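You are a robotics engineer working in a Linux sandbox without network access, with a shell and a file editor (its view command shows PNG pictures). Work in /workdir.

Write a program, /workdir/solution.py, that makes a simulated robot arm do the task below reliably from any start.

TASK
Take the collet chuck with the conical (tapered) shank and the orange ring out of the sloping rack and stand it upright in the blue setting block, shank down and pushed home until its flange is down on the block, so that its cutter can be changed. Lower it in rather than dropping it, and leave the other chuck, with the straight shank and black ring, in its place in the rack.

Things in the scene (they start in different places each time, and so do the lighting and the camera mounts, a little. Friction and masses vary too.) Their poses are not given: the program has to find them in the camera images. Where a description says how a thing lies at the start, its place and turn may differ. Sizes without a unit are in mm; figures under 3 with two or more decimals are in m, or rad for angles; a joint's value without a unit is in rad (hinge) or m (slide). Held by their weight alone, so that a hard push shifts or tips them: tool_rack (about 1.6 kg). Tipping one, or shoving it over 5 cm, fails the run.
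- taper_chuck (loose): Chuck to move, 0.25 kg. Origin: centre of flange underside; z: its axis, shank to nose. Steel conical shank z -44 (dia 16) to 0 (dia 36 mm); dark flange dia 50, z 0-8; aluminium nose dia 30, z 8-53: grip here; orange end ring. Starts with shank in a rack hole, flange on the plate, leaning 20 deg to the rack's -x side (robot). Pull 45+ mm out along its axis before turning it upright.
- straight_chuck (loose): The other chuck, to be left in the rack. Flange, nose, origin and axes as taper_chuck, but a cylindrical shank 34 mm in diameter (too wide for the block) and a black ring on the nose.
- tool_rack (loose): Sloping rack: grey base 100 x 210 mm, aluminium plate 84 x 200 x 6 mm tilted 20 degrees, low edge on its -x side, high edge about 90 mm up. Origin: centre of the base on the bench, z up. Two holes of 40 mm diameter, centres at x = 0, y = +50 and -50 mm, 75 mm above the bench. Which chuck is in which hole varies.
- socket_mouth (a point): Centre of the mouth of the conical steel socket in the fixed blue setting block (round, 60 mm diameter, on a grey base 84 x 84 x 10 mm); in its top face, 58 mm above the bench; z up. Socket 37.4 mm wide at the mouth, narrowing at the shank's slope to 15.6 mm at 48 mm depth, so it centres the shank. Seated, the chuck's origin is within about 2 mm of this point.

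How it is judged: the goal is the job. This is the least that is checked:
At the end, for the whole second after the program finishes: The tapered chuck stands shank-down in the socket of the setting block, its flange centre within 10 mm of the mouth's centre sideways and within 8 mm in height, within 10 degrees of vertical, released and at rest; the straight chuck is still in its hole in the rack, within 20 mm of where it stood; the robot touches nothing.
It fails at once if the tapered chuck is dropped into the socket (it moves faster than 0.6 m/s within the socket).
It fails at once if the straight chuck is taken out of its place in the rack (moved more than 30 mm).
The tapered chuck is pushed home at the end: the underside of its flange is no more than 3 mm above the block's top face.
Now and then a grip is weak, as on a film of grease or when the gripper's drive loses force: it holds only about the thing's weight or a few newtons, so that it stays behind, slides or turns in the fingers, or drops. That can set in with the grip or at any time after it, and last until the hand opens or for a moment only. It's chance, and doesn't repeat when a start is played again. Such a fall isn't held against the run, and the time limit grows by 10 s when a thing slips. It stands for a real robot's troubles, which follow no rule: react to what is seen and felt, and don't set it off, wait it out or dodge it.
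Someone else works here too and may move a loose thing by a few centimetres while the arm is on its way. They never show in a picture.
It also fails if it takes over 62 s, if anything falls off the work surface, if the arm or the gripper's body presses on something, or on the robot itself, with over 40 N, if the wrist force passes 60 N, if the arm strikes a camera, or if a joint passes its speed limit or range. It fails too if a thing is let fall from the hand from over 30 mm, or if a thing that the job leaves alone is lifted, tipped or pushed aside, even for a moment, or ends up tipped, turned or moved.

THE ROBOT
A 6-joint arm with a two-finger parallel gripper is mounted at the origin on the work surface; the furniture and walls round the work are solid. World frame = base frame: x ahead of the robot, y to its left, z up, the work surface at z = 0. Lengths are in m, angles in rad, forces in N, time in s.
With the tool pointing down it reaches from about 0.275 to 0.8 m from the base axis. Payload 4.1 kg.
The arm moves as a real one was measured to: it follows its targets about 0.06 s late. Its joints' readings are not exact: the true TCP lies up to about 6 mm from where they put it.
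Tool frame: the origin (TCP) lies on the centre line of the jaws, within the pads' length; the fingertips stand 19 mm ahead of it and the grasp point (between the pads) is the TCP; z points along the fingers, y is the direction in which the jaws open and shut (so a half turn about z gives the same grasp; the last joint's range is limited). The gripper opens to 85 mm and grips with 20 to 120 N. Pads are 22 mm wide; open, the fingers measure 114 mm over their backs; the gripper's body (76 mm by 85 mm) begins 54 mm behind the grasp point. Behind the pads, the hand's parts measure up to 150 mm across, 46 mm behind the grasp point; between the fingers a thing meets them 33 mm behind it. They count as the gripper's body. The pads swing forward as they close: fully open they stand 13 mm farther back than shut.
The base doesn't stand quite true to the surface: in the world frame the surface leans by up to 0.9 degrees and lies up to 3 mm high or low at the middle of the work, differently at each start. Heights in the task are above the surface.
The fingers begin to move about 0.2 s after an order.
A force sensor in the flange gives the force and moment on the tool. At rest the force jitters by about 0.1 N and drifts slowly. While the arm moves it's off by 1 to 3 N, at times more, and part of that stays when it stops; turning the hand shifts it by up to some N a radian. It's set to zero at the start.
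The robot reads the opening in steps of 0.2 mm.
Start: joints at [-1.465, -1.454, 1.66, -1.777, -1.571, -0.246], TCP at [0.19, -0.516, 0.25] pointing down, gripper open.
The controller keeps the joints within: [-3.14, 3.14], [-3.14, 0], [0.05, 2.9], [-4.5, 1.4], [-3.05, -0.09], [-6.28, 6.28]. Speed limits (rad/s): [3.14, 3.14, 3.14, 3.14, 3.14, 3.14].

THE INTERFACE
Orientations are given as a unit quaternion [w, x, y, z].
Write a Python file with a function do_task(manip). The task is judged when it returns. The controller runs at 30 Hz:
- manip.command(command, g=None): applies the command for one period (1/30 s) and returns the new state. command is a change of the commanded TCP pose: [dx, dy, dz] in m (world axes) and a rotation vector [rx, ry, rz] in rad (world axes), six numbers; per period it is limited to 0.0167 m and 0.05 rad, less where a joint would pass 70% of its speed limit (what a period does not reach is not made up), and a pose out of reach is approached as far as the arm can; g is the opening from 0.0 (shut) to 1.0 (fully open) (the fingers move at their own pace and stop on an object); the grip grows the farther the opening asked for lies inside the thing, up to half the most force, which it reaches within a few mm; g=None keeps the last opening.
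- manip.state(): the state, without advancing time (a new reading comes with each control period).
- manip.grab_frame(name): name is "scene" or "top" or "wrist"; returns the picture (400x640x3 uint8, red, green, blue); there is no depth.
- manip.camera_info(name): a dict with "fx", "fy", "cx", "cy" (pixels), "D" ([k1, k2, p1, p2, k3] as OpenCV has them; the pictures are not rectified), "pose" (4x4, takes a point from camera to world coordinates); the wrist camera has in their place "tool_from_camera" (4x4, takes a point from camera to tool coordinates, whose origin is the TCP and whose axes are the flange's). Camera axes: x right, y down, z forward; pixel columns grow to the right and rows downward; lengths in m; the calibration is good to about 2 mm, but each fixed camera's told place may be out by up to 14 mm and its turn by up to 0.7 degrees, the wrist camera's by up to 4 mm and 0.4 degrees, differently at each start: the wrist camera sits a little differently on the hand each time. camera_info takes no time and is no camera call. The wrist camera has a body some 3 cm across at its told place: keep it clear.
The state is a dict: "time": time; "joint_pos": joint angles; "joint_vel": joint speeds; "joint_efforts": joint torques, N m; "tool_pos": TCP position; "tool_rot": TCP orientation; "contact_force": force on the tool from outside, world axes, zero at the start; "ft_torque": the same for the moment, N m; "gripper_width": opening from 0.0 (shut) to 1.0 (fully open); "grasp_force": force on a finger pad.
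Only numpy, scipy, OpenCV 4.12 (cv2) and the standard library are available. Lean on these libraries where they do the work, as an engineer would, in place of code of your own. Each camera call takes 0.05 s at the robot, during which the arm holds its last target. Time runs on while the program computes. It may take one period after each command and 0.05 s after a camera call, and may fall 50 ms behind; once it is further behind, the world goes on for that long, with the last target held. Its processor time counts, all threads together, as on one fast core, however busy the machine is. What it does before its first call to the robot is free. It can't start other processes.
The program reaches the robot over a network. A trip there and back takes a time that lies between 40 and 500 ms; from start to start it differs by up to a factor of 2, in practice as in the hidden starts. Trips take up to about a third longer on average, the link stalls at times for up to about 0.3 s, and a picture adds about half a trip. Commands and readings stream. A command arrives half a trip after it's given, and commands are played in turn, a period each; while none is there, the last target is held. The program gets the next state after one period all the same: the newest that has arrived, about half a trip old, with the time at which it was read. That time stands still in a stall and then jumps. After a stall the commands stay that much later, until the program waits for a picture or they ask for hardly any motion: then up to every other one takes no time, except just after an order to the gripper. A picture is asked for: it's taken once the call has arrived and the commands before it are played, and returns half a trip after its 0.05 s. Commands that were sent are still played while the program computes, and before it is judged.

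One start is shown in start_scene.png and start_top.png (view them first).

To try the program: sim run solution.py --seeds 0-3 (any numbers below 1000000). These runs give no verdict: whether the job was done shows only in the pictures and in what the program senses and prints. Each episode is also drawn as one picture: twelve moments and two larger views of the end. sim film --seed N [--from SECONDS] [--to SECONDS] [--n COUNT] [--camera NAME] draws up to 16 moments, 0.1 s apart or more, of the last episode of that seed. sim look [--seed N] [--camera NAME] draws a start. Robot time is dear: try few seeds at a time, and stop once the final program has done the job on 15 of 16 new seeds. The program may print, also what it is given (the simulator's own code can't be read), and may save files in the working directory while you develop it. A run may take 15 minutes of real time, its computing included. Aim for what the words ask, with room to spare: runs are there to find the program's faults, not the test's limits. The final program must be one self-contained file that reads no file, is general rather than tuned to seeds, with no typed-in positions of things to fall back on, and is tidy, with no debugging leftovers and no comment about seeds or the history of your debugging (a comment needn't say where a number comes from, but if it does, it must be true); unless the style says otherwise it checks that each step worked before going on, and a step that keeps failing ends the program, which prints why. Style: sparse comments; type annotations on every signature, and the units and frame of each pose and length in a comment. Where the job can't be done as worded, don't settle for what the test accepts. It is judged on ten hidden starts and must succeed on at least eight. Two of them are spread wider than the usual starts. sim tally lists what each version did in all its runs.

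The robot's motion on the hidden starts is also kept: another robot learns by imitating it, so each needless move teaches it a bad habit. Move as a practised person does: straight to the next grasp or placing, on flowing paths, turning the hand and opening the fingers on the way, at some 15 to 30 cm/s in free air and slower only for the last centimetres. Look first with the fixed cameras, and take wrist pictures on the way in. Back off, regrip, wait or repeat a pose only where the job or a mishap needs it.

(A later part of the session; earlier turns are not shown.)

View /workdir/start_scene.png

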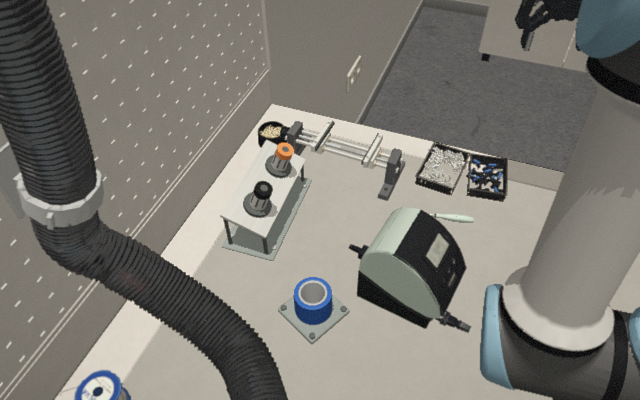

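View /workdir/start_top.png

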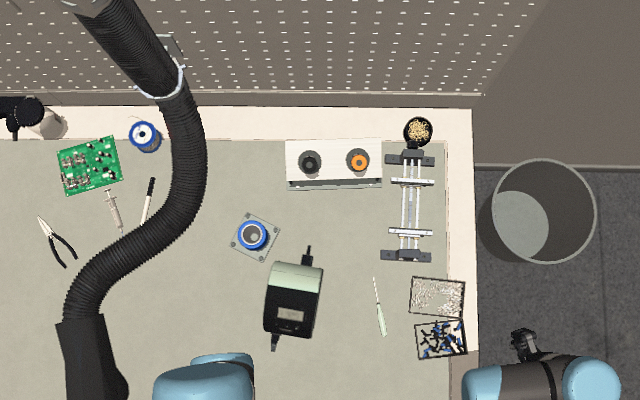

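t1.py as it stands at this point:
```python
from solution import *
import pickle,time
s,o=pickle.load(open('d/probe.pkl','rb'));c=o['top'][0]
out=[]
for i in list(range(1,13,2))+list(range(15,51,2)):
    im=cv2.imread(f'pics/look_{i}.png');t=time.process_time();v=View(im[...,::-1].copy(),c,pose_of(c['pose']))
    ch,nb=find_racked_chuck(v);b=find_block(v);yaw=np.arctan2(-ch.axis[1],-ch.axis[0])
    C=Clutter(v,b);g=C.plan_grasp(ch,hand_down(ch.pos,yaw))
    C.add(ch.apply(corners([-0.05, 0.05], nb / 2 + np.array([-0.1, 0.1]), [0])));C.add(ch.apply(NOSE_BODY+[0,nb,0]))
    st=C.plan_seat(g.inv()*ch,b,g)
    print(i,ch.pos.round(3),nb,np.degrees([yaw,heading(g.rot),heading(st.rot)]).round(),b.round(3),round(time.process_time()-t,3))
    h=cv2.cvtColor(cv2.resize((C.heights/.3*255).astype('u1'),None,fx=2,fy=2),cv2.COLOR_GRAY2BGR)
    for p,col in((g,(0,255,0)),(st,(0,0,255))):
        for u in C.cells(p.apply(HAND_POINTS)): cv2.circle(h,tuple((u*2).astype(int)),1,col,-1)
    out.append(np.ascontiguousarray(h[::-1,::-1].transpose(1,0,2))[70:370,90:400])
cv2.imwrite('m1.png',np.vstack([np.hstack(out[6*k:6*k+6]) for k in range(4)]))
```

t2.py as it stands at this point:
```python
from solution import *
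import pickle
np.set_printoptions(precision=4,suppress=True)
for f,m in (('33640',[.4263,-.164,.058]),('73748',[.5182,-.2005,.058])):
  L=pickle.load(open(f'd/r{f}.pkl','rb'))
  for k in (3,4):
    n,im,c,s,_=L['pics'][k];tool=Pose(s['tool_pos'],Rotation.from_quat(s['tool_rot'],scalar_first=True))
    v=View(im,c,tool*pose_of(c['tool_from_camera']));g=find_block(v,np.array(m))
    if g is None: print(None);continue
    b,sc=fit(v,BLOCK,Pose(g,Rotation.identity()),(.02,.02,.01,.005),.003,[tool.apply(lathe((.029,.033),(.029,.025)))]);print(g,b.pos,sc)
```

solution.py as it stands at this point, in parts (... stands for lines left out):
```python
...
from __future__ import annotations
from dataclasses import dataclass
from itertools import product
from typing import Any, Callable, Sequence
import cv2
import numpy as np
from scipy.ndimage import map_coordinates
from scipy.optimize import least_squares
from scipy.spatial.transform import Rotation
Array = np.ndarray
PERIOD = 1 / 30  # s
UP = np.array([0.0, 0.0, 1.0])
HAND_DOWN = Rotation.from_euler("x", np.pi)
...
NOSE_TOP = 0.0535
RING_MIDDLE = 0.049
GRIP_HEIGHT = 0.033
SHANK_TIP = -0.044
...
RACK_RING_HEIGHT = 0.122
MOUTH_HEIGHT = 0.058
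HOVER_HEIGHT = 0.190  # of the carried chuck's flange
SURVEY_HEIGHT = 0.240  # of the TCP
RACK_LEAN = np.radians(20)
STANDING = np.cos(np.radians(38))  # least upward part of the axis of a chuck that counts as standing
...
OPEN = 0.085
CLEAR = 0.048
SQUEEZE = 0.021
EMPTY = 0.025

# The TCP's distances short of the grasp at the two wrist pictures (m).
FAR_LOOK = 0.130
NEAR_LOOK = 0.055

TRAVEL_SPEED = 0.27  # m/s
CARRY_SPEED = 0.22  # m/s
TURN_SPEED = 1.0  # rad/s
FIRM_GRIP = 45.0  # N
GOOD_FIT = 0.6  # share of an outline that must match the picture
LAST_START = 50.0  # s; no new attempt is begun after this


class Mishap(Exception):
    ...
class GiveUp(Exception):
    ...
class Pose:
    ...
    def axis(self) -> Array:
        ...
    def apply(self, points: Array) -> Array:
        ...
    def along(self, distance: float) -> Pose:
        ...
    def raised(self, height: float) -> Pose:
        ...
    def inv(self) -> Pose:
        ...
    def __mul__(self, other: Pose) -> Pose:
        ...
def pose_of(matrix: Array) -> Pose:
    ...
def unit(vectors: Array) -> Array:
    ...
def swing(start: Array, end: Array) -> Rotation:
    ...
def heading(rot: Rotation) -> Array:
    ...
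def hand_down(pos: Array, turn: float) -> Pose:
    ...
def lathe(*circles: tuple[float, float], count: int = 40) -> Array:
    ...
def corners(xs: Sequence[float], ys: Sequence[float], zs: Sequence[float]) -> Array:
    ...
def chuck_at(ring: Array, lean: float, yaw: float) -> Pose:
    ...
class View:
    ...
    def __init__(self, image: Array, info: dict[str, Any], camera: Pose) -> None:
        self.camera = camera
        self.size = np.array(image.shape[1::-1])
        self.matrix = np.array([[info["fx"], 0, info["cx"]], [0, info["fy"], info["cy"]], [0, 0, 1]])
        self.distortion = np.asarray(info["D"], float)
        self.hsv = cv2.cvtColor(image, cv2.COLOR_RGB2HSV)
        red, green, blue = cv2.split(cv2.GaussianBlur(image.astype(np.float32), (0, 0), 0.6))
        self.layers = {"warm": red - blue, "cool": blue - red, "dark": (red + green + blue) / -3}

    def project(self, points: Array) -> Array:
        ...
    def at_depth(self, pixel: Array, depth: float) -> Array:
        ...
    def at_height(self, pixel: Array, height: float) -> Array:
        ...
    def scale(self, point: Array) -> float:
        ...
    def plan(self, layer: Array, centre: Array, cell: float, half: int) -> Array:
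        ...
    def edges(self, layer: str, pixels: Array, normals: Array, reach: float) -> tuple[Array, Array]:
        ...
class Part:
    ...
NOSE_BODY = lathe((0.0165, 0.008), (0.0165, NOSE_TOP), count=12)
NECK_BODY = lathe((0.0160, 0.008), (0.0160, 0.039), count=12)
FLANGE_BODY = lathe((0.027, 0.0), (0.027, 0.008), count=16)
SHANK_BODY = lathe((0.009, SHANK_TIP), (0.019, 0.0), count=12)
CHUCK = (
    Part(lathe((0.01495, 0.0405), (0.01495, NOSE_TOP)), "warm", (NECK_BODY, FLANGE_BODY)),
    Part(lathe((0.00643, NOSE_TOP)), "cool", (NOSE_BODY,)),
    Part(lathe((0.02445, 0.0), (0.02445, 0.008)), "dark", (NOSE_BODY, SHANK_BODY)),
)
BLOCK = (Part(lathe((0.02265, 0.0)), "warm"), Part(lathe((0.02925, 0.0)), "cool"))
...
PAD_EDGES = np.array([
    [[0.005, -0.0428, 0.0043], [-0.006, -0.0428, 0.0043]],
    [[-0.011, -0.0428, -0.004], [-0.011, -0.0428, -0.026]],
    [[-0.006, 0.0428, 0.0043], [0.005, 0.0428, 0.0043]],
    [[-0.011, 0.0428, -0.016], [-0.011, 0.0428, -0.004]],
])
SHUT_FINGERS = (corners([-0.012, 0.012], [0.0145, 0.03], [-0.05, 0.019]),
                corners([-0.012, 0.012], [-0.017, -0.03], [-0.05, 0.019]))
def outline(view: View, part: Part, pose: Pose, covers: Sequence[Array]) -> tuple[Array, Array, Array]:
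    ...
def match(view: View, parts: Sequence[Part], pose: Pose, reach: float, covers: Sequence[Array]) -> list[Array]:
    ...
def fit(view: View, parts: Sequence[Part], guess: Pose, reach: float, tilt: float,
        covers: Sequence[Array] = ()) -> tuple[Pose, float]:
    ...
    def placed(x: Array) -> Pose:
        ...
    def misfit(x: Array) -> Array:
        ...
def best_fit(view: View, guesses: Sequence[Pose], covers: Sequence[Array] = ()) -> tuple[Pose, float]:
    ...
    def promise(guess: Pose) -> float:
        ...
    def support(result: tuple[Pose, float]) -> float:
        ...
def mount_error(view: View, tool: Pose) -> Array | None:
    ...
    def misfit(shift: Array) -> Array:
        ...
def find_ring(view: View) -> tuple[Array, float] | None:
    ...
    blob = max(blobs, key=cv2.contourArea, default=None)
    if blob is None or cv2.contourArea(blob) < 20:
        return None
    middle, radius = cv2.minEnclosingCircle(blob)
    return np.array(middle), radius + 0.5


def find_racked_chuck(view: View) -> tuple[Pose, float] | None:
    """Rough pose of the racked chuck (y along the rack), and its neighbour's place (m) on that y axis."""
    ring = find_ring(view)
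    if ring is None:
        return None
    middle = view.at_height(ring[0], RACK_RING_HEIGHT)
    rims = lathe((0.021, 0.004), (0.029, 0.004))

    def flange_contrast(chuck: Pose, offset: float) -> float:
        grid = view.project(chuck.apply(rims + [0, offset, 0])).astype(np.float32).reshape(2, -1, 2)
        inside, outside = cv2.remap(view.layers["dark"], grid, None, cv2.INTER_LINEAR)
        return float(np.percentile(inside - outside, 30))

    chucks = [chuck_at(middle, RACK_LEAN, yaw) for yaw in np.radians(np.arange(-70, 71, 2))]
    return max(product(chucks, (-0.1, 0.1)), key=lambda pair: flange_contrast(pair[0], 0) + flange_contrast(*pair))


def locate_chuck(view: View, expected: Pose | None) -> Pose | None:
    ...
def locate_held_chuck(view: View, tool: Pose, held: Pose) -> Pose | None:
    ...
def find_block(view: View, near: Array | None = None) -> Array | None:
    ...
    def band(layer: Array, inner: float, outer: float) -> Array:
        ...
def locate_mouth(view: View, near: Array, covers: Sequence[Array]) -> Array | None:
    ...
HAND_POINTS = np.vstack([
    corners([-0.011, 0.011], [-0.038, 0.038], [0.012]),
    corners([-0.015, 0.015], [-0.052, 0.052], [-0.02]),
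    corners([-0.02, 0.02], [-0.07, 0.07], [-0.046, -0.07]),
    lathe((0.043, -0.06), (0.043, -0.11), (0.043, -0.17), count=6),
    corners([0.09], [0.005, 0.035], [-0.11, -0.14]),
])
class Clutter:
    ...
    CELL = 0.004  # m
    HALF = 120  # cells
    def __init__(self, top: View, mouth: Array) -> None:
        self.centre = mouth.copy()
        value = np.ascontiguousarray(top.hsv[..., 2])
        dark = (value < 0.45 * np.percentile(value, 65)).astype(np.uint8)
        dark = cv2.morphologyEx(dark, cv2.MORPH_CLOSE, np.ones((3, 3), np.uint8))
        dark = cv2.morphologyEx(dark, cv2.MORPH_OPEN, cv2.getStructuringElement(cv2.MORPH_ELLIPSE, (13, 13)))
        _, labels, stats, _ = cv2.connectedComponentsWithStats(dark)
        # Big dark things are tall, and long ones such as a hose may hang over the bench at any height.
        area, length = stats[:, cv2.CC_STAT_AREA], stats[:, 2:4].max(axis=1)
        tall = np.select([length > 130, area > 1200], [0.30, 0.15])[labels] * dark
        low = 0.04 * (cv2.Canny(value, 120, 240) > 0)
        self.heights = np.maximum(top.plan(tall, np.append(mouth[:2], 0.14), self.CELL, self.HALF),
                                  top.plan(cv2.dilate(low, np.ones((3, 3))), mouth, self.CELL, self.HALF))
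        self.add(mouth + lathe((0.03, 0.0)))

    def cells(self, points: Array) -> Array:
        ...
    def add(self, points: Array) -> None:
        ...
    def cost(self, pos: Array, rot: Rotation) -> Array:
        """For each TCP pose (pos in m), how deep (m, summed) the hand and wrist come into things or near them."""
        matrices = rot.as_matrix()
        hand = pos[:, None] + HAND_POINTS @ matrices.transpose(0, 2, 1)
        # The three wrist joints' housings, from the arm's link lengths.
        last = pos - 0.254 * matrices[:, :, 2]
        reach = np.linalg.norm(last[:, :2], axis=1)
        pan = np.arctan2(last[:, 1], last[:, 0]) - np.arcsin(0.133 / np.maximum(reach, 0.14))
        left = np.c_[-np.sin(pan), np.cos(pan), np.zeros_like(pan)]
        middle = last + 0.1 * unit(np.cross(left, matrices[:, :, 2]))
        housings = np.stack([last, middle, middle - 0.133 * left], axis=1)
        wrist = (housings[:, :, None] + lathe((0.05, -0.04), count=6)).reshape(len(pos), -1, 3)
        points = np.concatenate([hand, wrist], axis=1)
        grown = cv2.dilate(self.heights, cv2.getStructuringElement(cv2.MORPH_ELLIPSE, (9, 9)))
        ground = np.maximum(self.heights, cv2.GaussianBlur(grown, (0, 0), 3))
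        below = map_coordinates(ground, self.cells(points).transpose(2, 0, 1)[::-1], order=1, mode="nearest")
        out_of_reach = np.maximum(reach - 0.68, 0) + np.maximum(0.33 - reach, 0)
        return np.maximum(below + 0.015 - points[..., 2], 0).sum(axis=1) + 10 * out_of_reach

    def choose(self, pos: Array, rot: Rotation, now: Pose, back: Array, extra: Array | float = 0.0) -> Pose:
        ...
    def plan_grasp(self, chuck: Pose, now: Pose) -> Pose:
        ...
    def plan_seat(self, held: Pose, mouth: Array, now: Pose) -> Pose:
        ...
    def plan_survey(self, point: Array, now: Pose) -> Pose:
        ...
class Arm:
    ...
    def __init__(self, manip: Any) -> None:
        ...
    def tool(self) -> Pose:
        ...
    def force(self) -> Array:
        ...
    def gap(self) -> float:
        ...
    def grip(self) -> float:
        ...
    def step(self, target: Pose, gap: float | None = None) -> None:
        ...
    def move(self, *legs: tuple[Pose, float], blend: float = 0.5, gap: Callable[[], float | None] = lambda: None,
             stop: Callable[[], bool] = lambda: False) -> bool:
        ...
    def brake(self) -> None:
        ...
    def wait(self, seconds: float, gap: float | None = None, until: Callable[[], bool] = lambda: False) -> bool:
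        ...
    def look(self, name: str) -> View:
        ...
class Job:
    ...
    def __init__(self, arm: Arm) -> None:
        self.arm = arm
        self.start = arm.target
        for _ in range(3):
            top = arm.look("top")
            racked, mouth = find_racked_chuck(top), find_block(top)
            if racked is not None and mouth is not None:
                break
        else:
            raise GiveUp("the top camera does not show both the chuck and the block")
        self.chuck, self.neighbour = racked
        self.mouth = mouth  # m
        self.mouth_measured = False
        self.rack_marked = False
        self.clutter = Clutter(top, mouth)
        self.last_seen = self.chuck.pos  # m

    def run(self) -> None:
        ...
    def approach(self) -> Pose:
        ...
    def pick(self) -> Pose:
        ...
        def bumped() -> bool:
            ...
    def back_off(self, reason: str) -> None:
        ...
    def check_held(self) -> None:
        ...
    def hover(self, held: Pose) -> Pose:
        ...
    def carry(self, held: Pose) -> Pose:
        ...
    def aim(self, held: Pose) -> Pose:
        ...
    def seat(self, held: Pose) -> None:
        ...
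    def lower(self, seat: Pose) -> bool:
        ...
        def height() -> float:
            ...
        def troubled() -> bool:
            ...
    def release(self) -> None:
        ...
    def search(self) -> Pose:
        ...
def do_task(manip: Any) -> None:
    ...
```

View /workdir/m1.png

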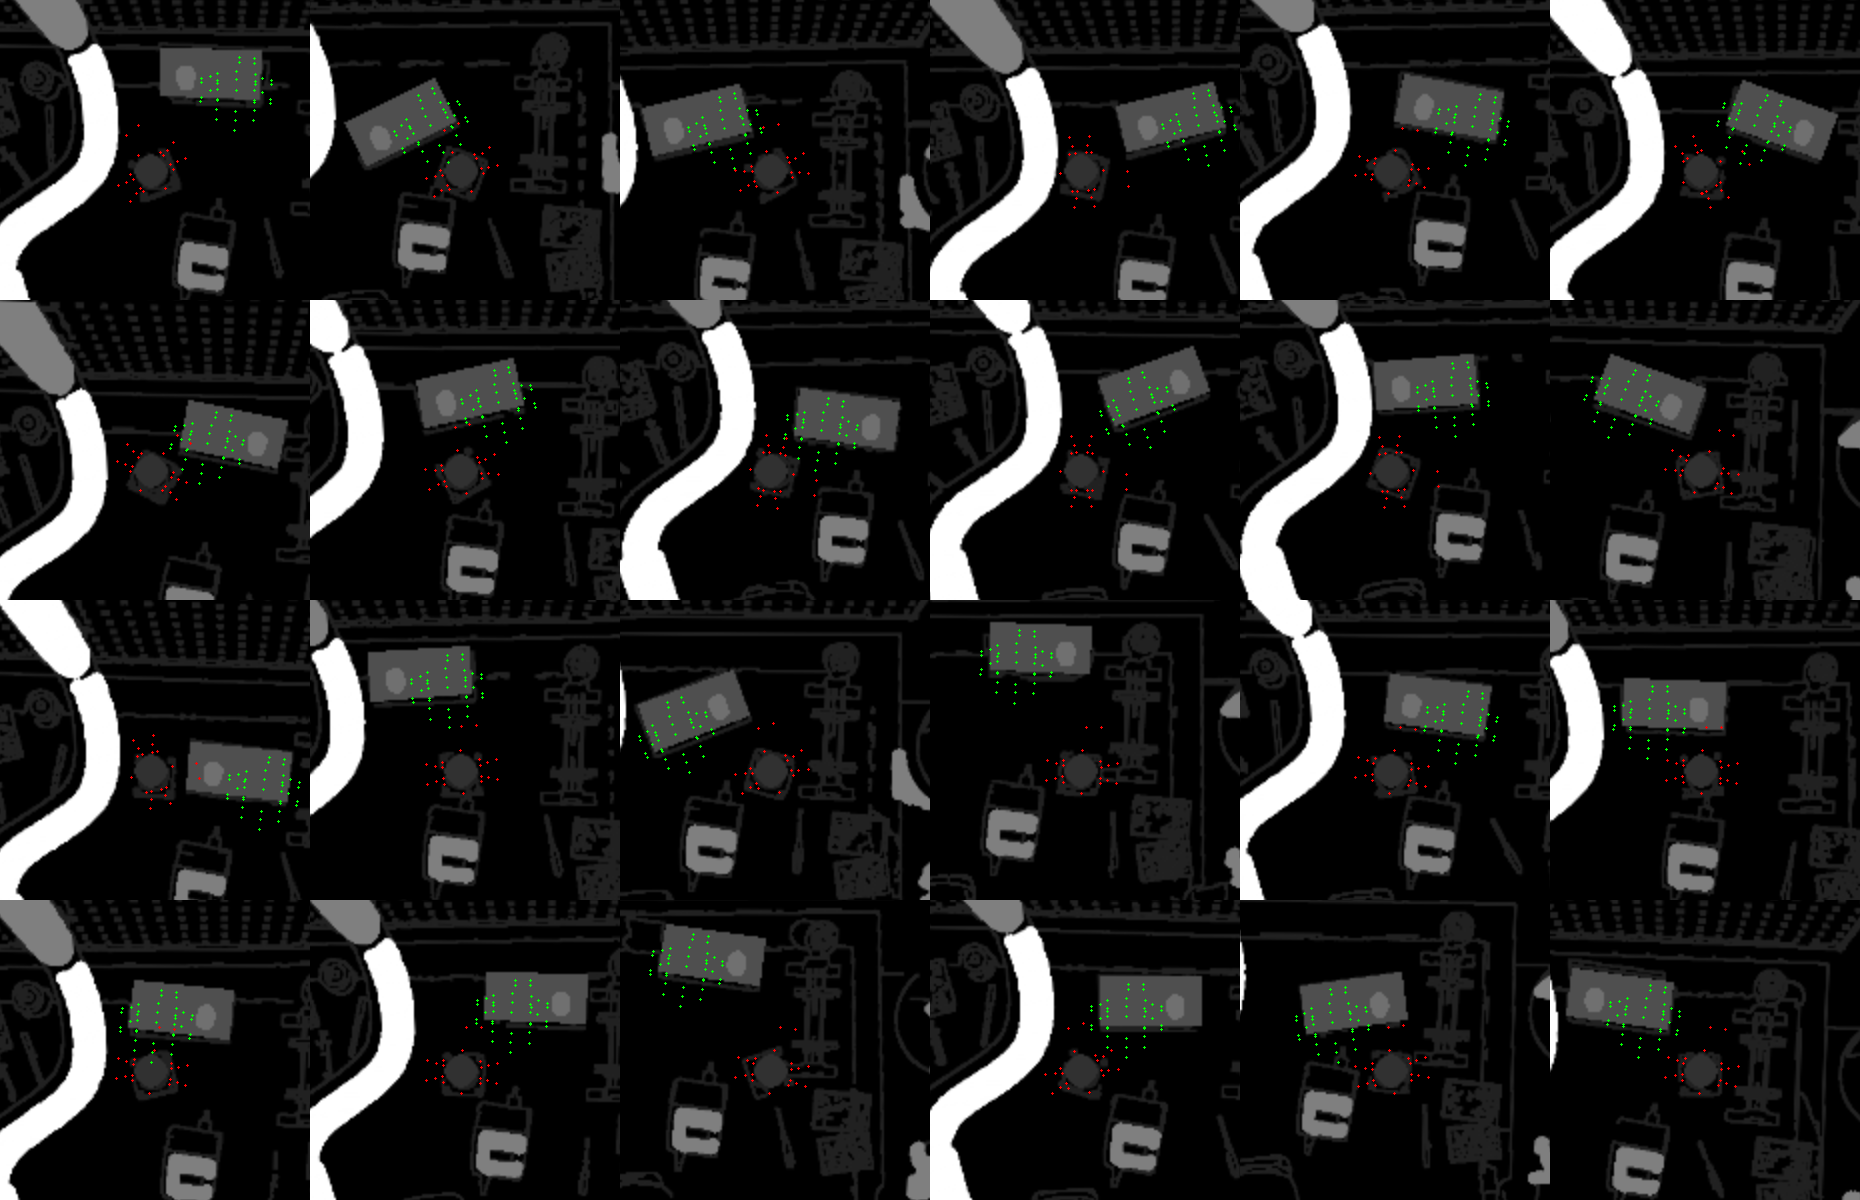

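```bash
cd /workdir; python3 - <<'E'
s=open('solution.py').read()
s=s.replace('''        tall = np.select([length > 130, area > 1200], [0.30, 0.15])[labels] * dark
''','''        tall = np.select([length > 130, area > 1000], [0.30, 0.15])[labels] * dark
        # A painted cover next to a dark housing belongs to it.
        painted = top.layers["green"] > np.median(top.layers["green"]) + 8
        cover = painted & (cv2.distanceTransform((tall != 0.15).astype(np.uint8), cv2.DIST_L2, 3) < 22)
        tall = np.maximum(tall, 0.14 * cv2.morphologyEx(cover.astype(np.uint8), cv2.MORPH_OPEN, np.ones((7, 7))))
''')
s=s.replace('''"cool": blue - red, "dark"''','''"cool": blue - red, "green": green - red, "dark"''')
s=s.replace("TURN_SPEED = 1.0 ","TURN_SPEED = 1.15 ")
open('solution.py','w').write(s)
E
python3 t1.py | cut -c1-70 | sed -n '2p;14p;18p;23p'; cat > t2.py <<'E'
from solution import *
import pickle,time
np.set_printoptions(precision=4,suppress=True)
def V(L,k,sh):
    n,im,c,s,_=L['pics'][k];tool=Pose(s['tool_pos'],Rotation.from_quat(s['tool_rot'],scalar_first=True))
    m=pose_of(c['tool_from_camera']);m.pos+=sh
    return View(im,c,tool*m),tool
for f,m,contact in (('33640',[.4263,-.164,.058],.092),('73748',[.5182,-.2005,.058],0),('98681',[.5137,.0093,.058],.0933)):
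  L=pickle.load(open(f'd/r{f}.pkl','rb'));sh=mount_error(*V(L,2,0));print(f,sh)
  for k in (1,2,-1):
    v,tool=V(L,k,sh);t=time.process_time();c=locate_chuck(v,None);t=time.process_time()-t;print('free',c and (c.pos,c.axis),round(t,2))
  for k in (3,4):
    v,tool=V(L,k,sh);t=time.process_time();h=locate_held_chuck(v,tool,Pose(np.array([0,0,.033]),HAND_DOWN))
    sc=fit(v,CHUCK,tool*h,.003,.1,[tool.apply(f) for f in SHUT_FINGERS])[1]
    mo=locate_mouth(v,np.array(m),[(tool*h).apply(FLANGE_BODY)]);t=time.process_time()-t
    print('held',h.pos,h.axis,round(sc,2),mo,mo[2]+h.pos[2],contact,round(t,2))
E
python3 t2.py
```

View /workdir/m1.png

```text
3 [ 0.587 -0.083  0.076] 0.1 [26. 26. 26.] [ 0.468 -0.158  0.058] 0.15
29 [ 0.692 -0.085  0.076] 0.1 [4. 4. 4.] [ 0.494 -0.116  0.058] 0.153
37 [ 0.64  -0.01   0.076] -0.1 [-2. -2. -2.] [ 0.504 -0.114  0.058] 0.
47 [ 0.506 -0.097  0.076] -0.1 [8. 8. 8.] [ 0.378 -0.22   0.058] 0.141
33640 [0.0012 0.0025 0.    ]
free (array([ 0.5549, -0.1019,  0.0745]), array([-0.2959, -0.15  ,  0.9434])) 0.45
free (array([ 0.5551, -0.1026,  0.074 ]), array([-0.2979, -0.1479,  0.9431])) 0.47
free (array([ 0.4366, -0.1775,  0.0589]), array([0.0026, 0.0004, 1.    ])) 0.48
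held [ 0.0009 -0.0008  0.0317] [-0.0011  0.0121 -0.9999] 0.83 [ 0.4367 -0.1774  0.0606] 0.09231190849142942 0.092 0.11
held [ 0.0008 -0.0001  0.0315] [ 0.0039 -0.0008 -1.    ] 0.85 [ 0.4371 -0.178   0.0603] 0.09187330441058783 0.092 0.09
73748 [ 0.0024 -0.0006 -0.0014]
free (array([ 0.6243, -0.1007,  0.0729]), array([-0.3431, -0.0788,  0.936 ])) 0.47
free (array([ 0.6242, -0.1007,  0.0746]), array([-0.34  , -0.0773,  0.9372])) 0.43
free (array([ 0.5076, -0.2008,  0.0567]), array([-0.0216, -0.0051,  0.9998])) 0.41
held [ 0.0007 -0.0004  0.0311] [ 0.0074  0.0047 -1.    ] 0.93 [ 0.5073 -0.2002  0.0593] 0.09042810305408897 0 0.07
held [ 0.0009 -0.0004  0.0308] [ 0.0077  0.0056 -1.    ] 0.9 [ 0.5077 -0.2003  0.0593] 0.0900927827535716 0 0.08
98681 [-0.0007 -0.0003  0.0012]
free (array([ 0.634 , -0.2046,  0.0714]), array([-0.3469, -0.094 ,  0.9332])) 0.47
free (array([ 0.6343, -0.2055,  0.0729]), array([-0.348 , -0.0936,  0.9328])) 0.65
free (array([0.5104, 0.0262, 0.0556]), array([-0.0175,  0.0047,  0.9998])) 0.66
held [-0.0041 -0.0003  0.0357] [ 0.1122  0.0028 -0.9937] 0.89 [0.5117 0.0243 0.0564] 0.09211515691816442 0.0933 0.12
held [-0.004  -0.0003  0.0355] [ 0.1111  0.0028 -0.9938] 0.93 [0.513  0.0239 0.0584] 0.09386651741972399 0.0933 0.1
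```

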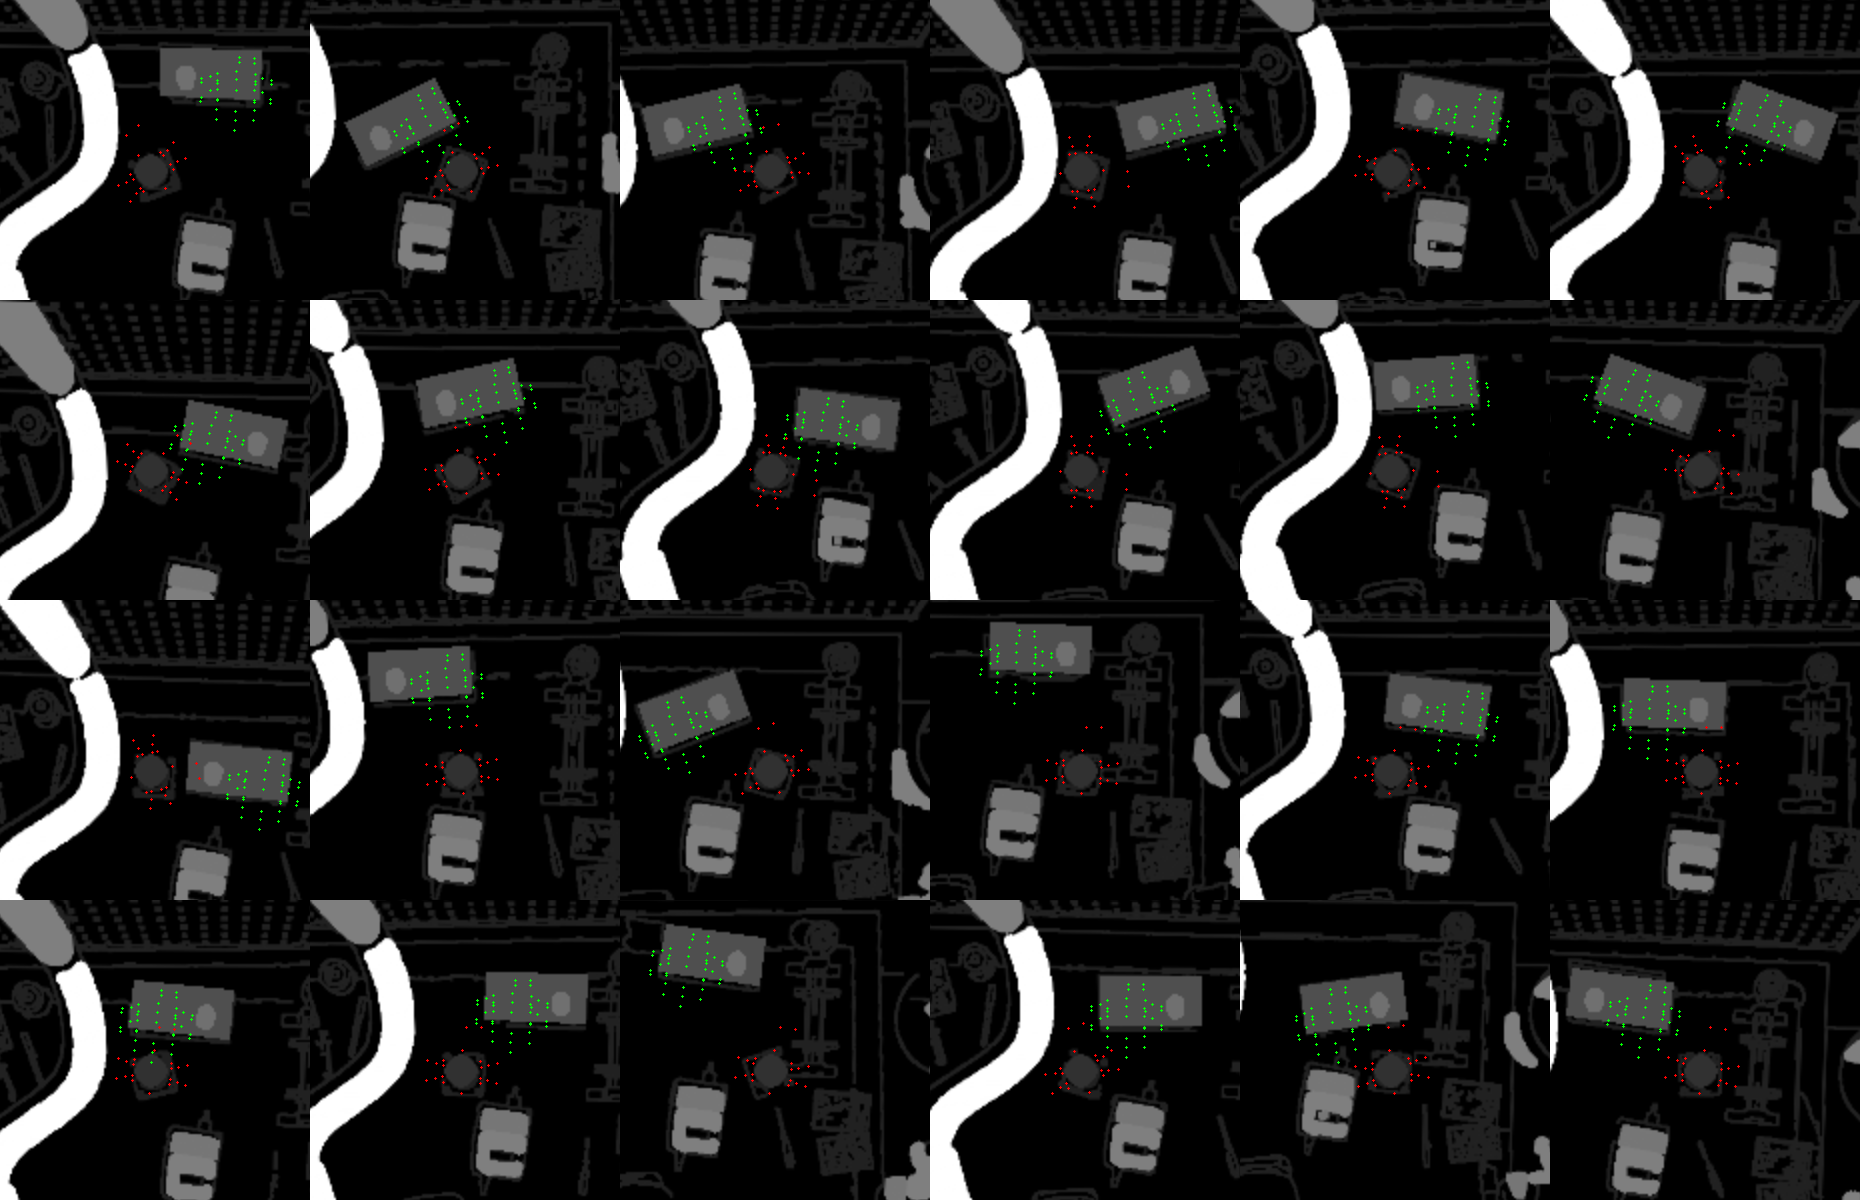

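```bash
cd /workdir; sed -i 's/below + 0.015 - points/below + 0.025 - points/' solution.py; python3 t1.py | cut -c1-60 | awk '{printf "%s; ", $0}' | sed 's/\[ 0\.[^]]*\]//g'; cat >> wrap.py <<'E'
np.set_printoptions(precision=1, suppress=True)
def _spy(name, fmt):
    f = globals()[name]
    def g(*a, **k):
        r = f(*a, **k); print(' ', name, None if r is None else fmt(r)); return r
    globals()[name] = g
_P = lambda r: (r.pos * 1e3, np.degrees([np.arccos(r.axis[2]), np.arctan2(-r.axis[1], -r.axis[0])]))
_spy('locate_chuck', _P); _spy('locate_held_chuck', lambda r: (r.pos * 1e3, np.degrees(r.axis[:2]))); _spy('locate_mouth', lambda r: r * 1e3)
_spy('find_racked_chuck', lambda r: _P(r[0]))
_low = Job.lower
def _lower(s, seat):
    f = s.arm.force; t = s.arm.state['time']; r = _low(s, seat)
    print('  lower', r, 'dz', round((s.arm.tool.pos[2] - seat.pos[2]) * 1e3, 1), s.arm.force - f, 'grip', round(s.arm.grip), 't', round(t, 1), round(s.arm.state['time'], 1), 'head', np.degrees(heading(seat.rot)).round()); return r
Job.lower = _lower
E
cat solution.py wrap.py > dev.py; echo; sim run dev.py --seeds 3-6
```

```text
1  0.1 [-2. -2. 38.] [0.486 0.002 0.05; 3  0.1 [26. 26. 26.]  0.1 [14. 14. 14.]  0.1 [ 14.  14. -86.] [0.536 0.026 0; 9  0.1 [-10. -10. -10.] [0.426 0.01  0; 11  -0.1 [-20. -20. -60.] [0.532 0.004; 15  -0.1 [-12. -12. -42.]  0.1 [12. 12. 12.]  -0.1 [ -8.  -8. -98.] [0.436 0.054; 21  -0.1 [ 20.  20. -90.] [0.464 0.022; 23  0.1 [  4.   4. -96.] [0.44  0.06  ; 25  -0.1 [-20. -20. -20.]  0.1 [ -6.  -6. -76.] [0.554 0.02  ; 29  0.1 [4. 4. 4.]  -0.1 [20. 20. 20.]  -0.1 [-2. -2. -2.]  0.1 [-8. -8. -8.]  -0.1 [-2.  8.  8.]  -0.1 [-6. -6. -6.]  -0.1 [-2. -2. -2.]  -0.1 [-8. -8. -8.]  -0.1 [-0.  0. 20.] [0.444 0.034 0.; 47  -0.1 [ 8.  8. 18.]  0.1 [-8. -8. -8.] [ 0.516 -0.194  ; 
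seed 3: ran (15.82 s, 0.26 s of it while the program computed)
  peaks (forces smoothed over 0.04 s; joint_speed as a share of its limit): {'wrist_N': 18.86, 'joint_speed': 0.48}
  printed:
      find_racked_chuck (array([ 633.5, -220.7,   76. ]), array([20., 14.]))
      locate_chuck (array([ 633.9, -204.8,   71.4]), array([21. , 14.8]))
      locate_chuck (array([ 634.3, -205.4,   73.3]), array([21.1, 15.2]))
      locate_held_chuck (array([ 0.1, -0.3, 32.4]), array([0.5, 0.2]))
      locate_mouth [513.4  24.1  57.2]
      lower True dz 0.7 [-2.4  0.2  8.9] grip 32 t 9.7 12.3 head -86.0
      locate_chuck (array([514.2,  23.8,  54.9]), array([  1.2, -44.2]))
    The chuck stands home in the block.
    log d/r98681.pkl
seed 4: ran (15.62 s, 0.14 s of it while the program computed)
  peaks (forces smoothed over 0.04 s; joint_speed as a share of its limit): {'wrist_N': 23.1, 'joint_speed': 0.21}
  printed:
      find_racked_chuck (array([ 540. , -174.6,   76. ]), array([ 20., -12.]))
      locate_chuck (array([ 552.4, -173.1,   75.1]), array([ 19.7, -12.2]))
      locate_chuck (array([ 552.2, -173.6,   76.8]), array([ 19.5, -11.8]))
      locate_held_chuck (array([ 0.1, -0.4, 32.9]), array([0.2, 0.2]))
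      locate_mouth [435.6  -6.5  62.7]
      lower True dz -0.7 [-1.8  1.7 11.4] grip 33 t 9.1 12.1 head -12.0
      locate_chuck (array([435.9,  -6.7,  60.4]), array([  0.4, -63.3]))
    The chuck stands home in the block.
    log d/r62297.pkl
seed 5: ran (15.35 s, 0.31 s of it while the program computed)
  peaks (forces smoothed over 0.04 s; joint_speed as a share of its limit): {'wrist_N': 15.82, 'joint_speed': 0.4}
  printed:
      find_racked_chuck (array([ 639.1, -129.4,   76. ]), array([ 20., -20.]))
      locate_chuck (array([ 643.3, -121.6,   71.3]), array([ 20. , -17.4]))
      locate_chuck (array([ 643.1, -121.6,   73.7]), array([ 19.9, -17.2]))
      locate_held_chuck (array([ 0.3, -0.2, 32.3]), array([0.3, 0.2]))
      locate_mouth [520.8  -4.3  61.1]
      lower True dz -0.3 [-1.5  0.4  8.4] grip 32 t 9.2 12.0 head -70.0
      locate_chuck (array([520.9,  -4.3,  58.5]), array([  0.2, -90.7]))
    The chuck stands home in the block.
    log d/r86636.pkl
seed 6: ran (15.72 s, 0.13 s of it while the program computed)
  peaks (forces smoothed over 0.04 s; joint_speed as a share of its limit): {'wrist_N': 19.57, 'joint_speed': 0.3}
  printed:
      find_racked_chuck (array([ 657.2, -141.1,   76. ]), array([ 20., -10.]))
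      locate_chuck (array([ 657. , -132.7,   73.3]), array([19.3, -9.5]))
      locate_chuck (array([ 657.4, -133. ,   75. ]), array([19.4, -9.1]))
      locate_held_chuck (array([ 0.1, -0.6, 33.1]), array([0. , 0.3]))
      locate_mouth [566.8 -18.3  61.9]
      lower True dz -1.1 [-2.5  0.5  9. ] grip 33 t 9.0 12.2 head 0.0
      locate_chuck (array([567.2, -18.4,  59.8]), array([  0.1, 112.9]))
    The chuck stands home in the block.
    log d/r35363.pkl
seed 3 drawn, picture: /workdir/pics/film_10_3.png
seed 4 drawn, picture: /workdir/pics/film_10_4.png
seed 5 drawn, picture: /workdir/pics/film_10_5.png
seed 6 drawn, picture: /workdir/pics/film_10_6.png
4 run
```

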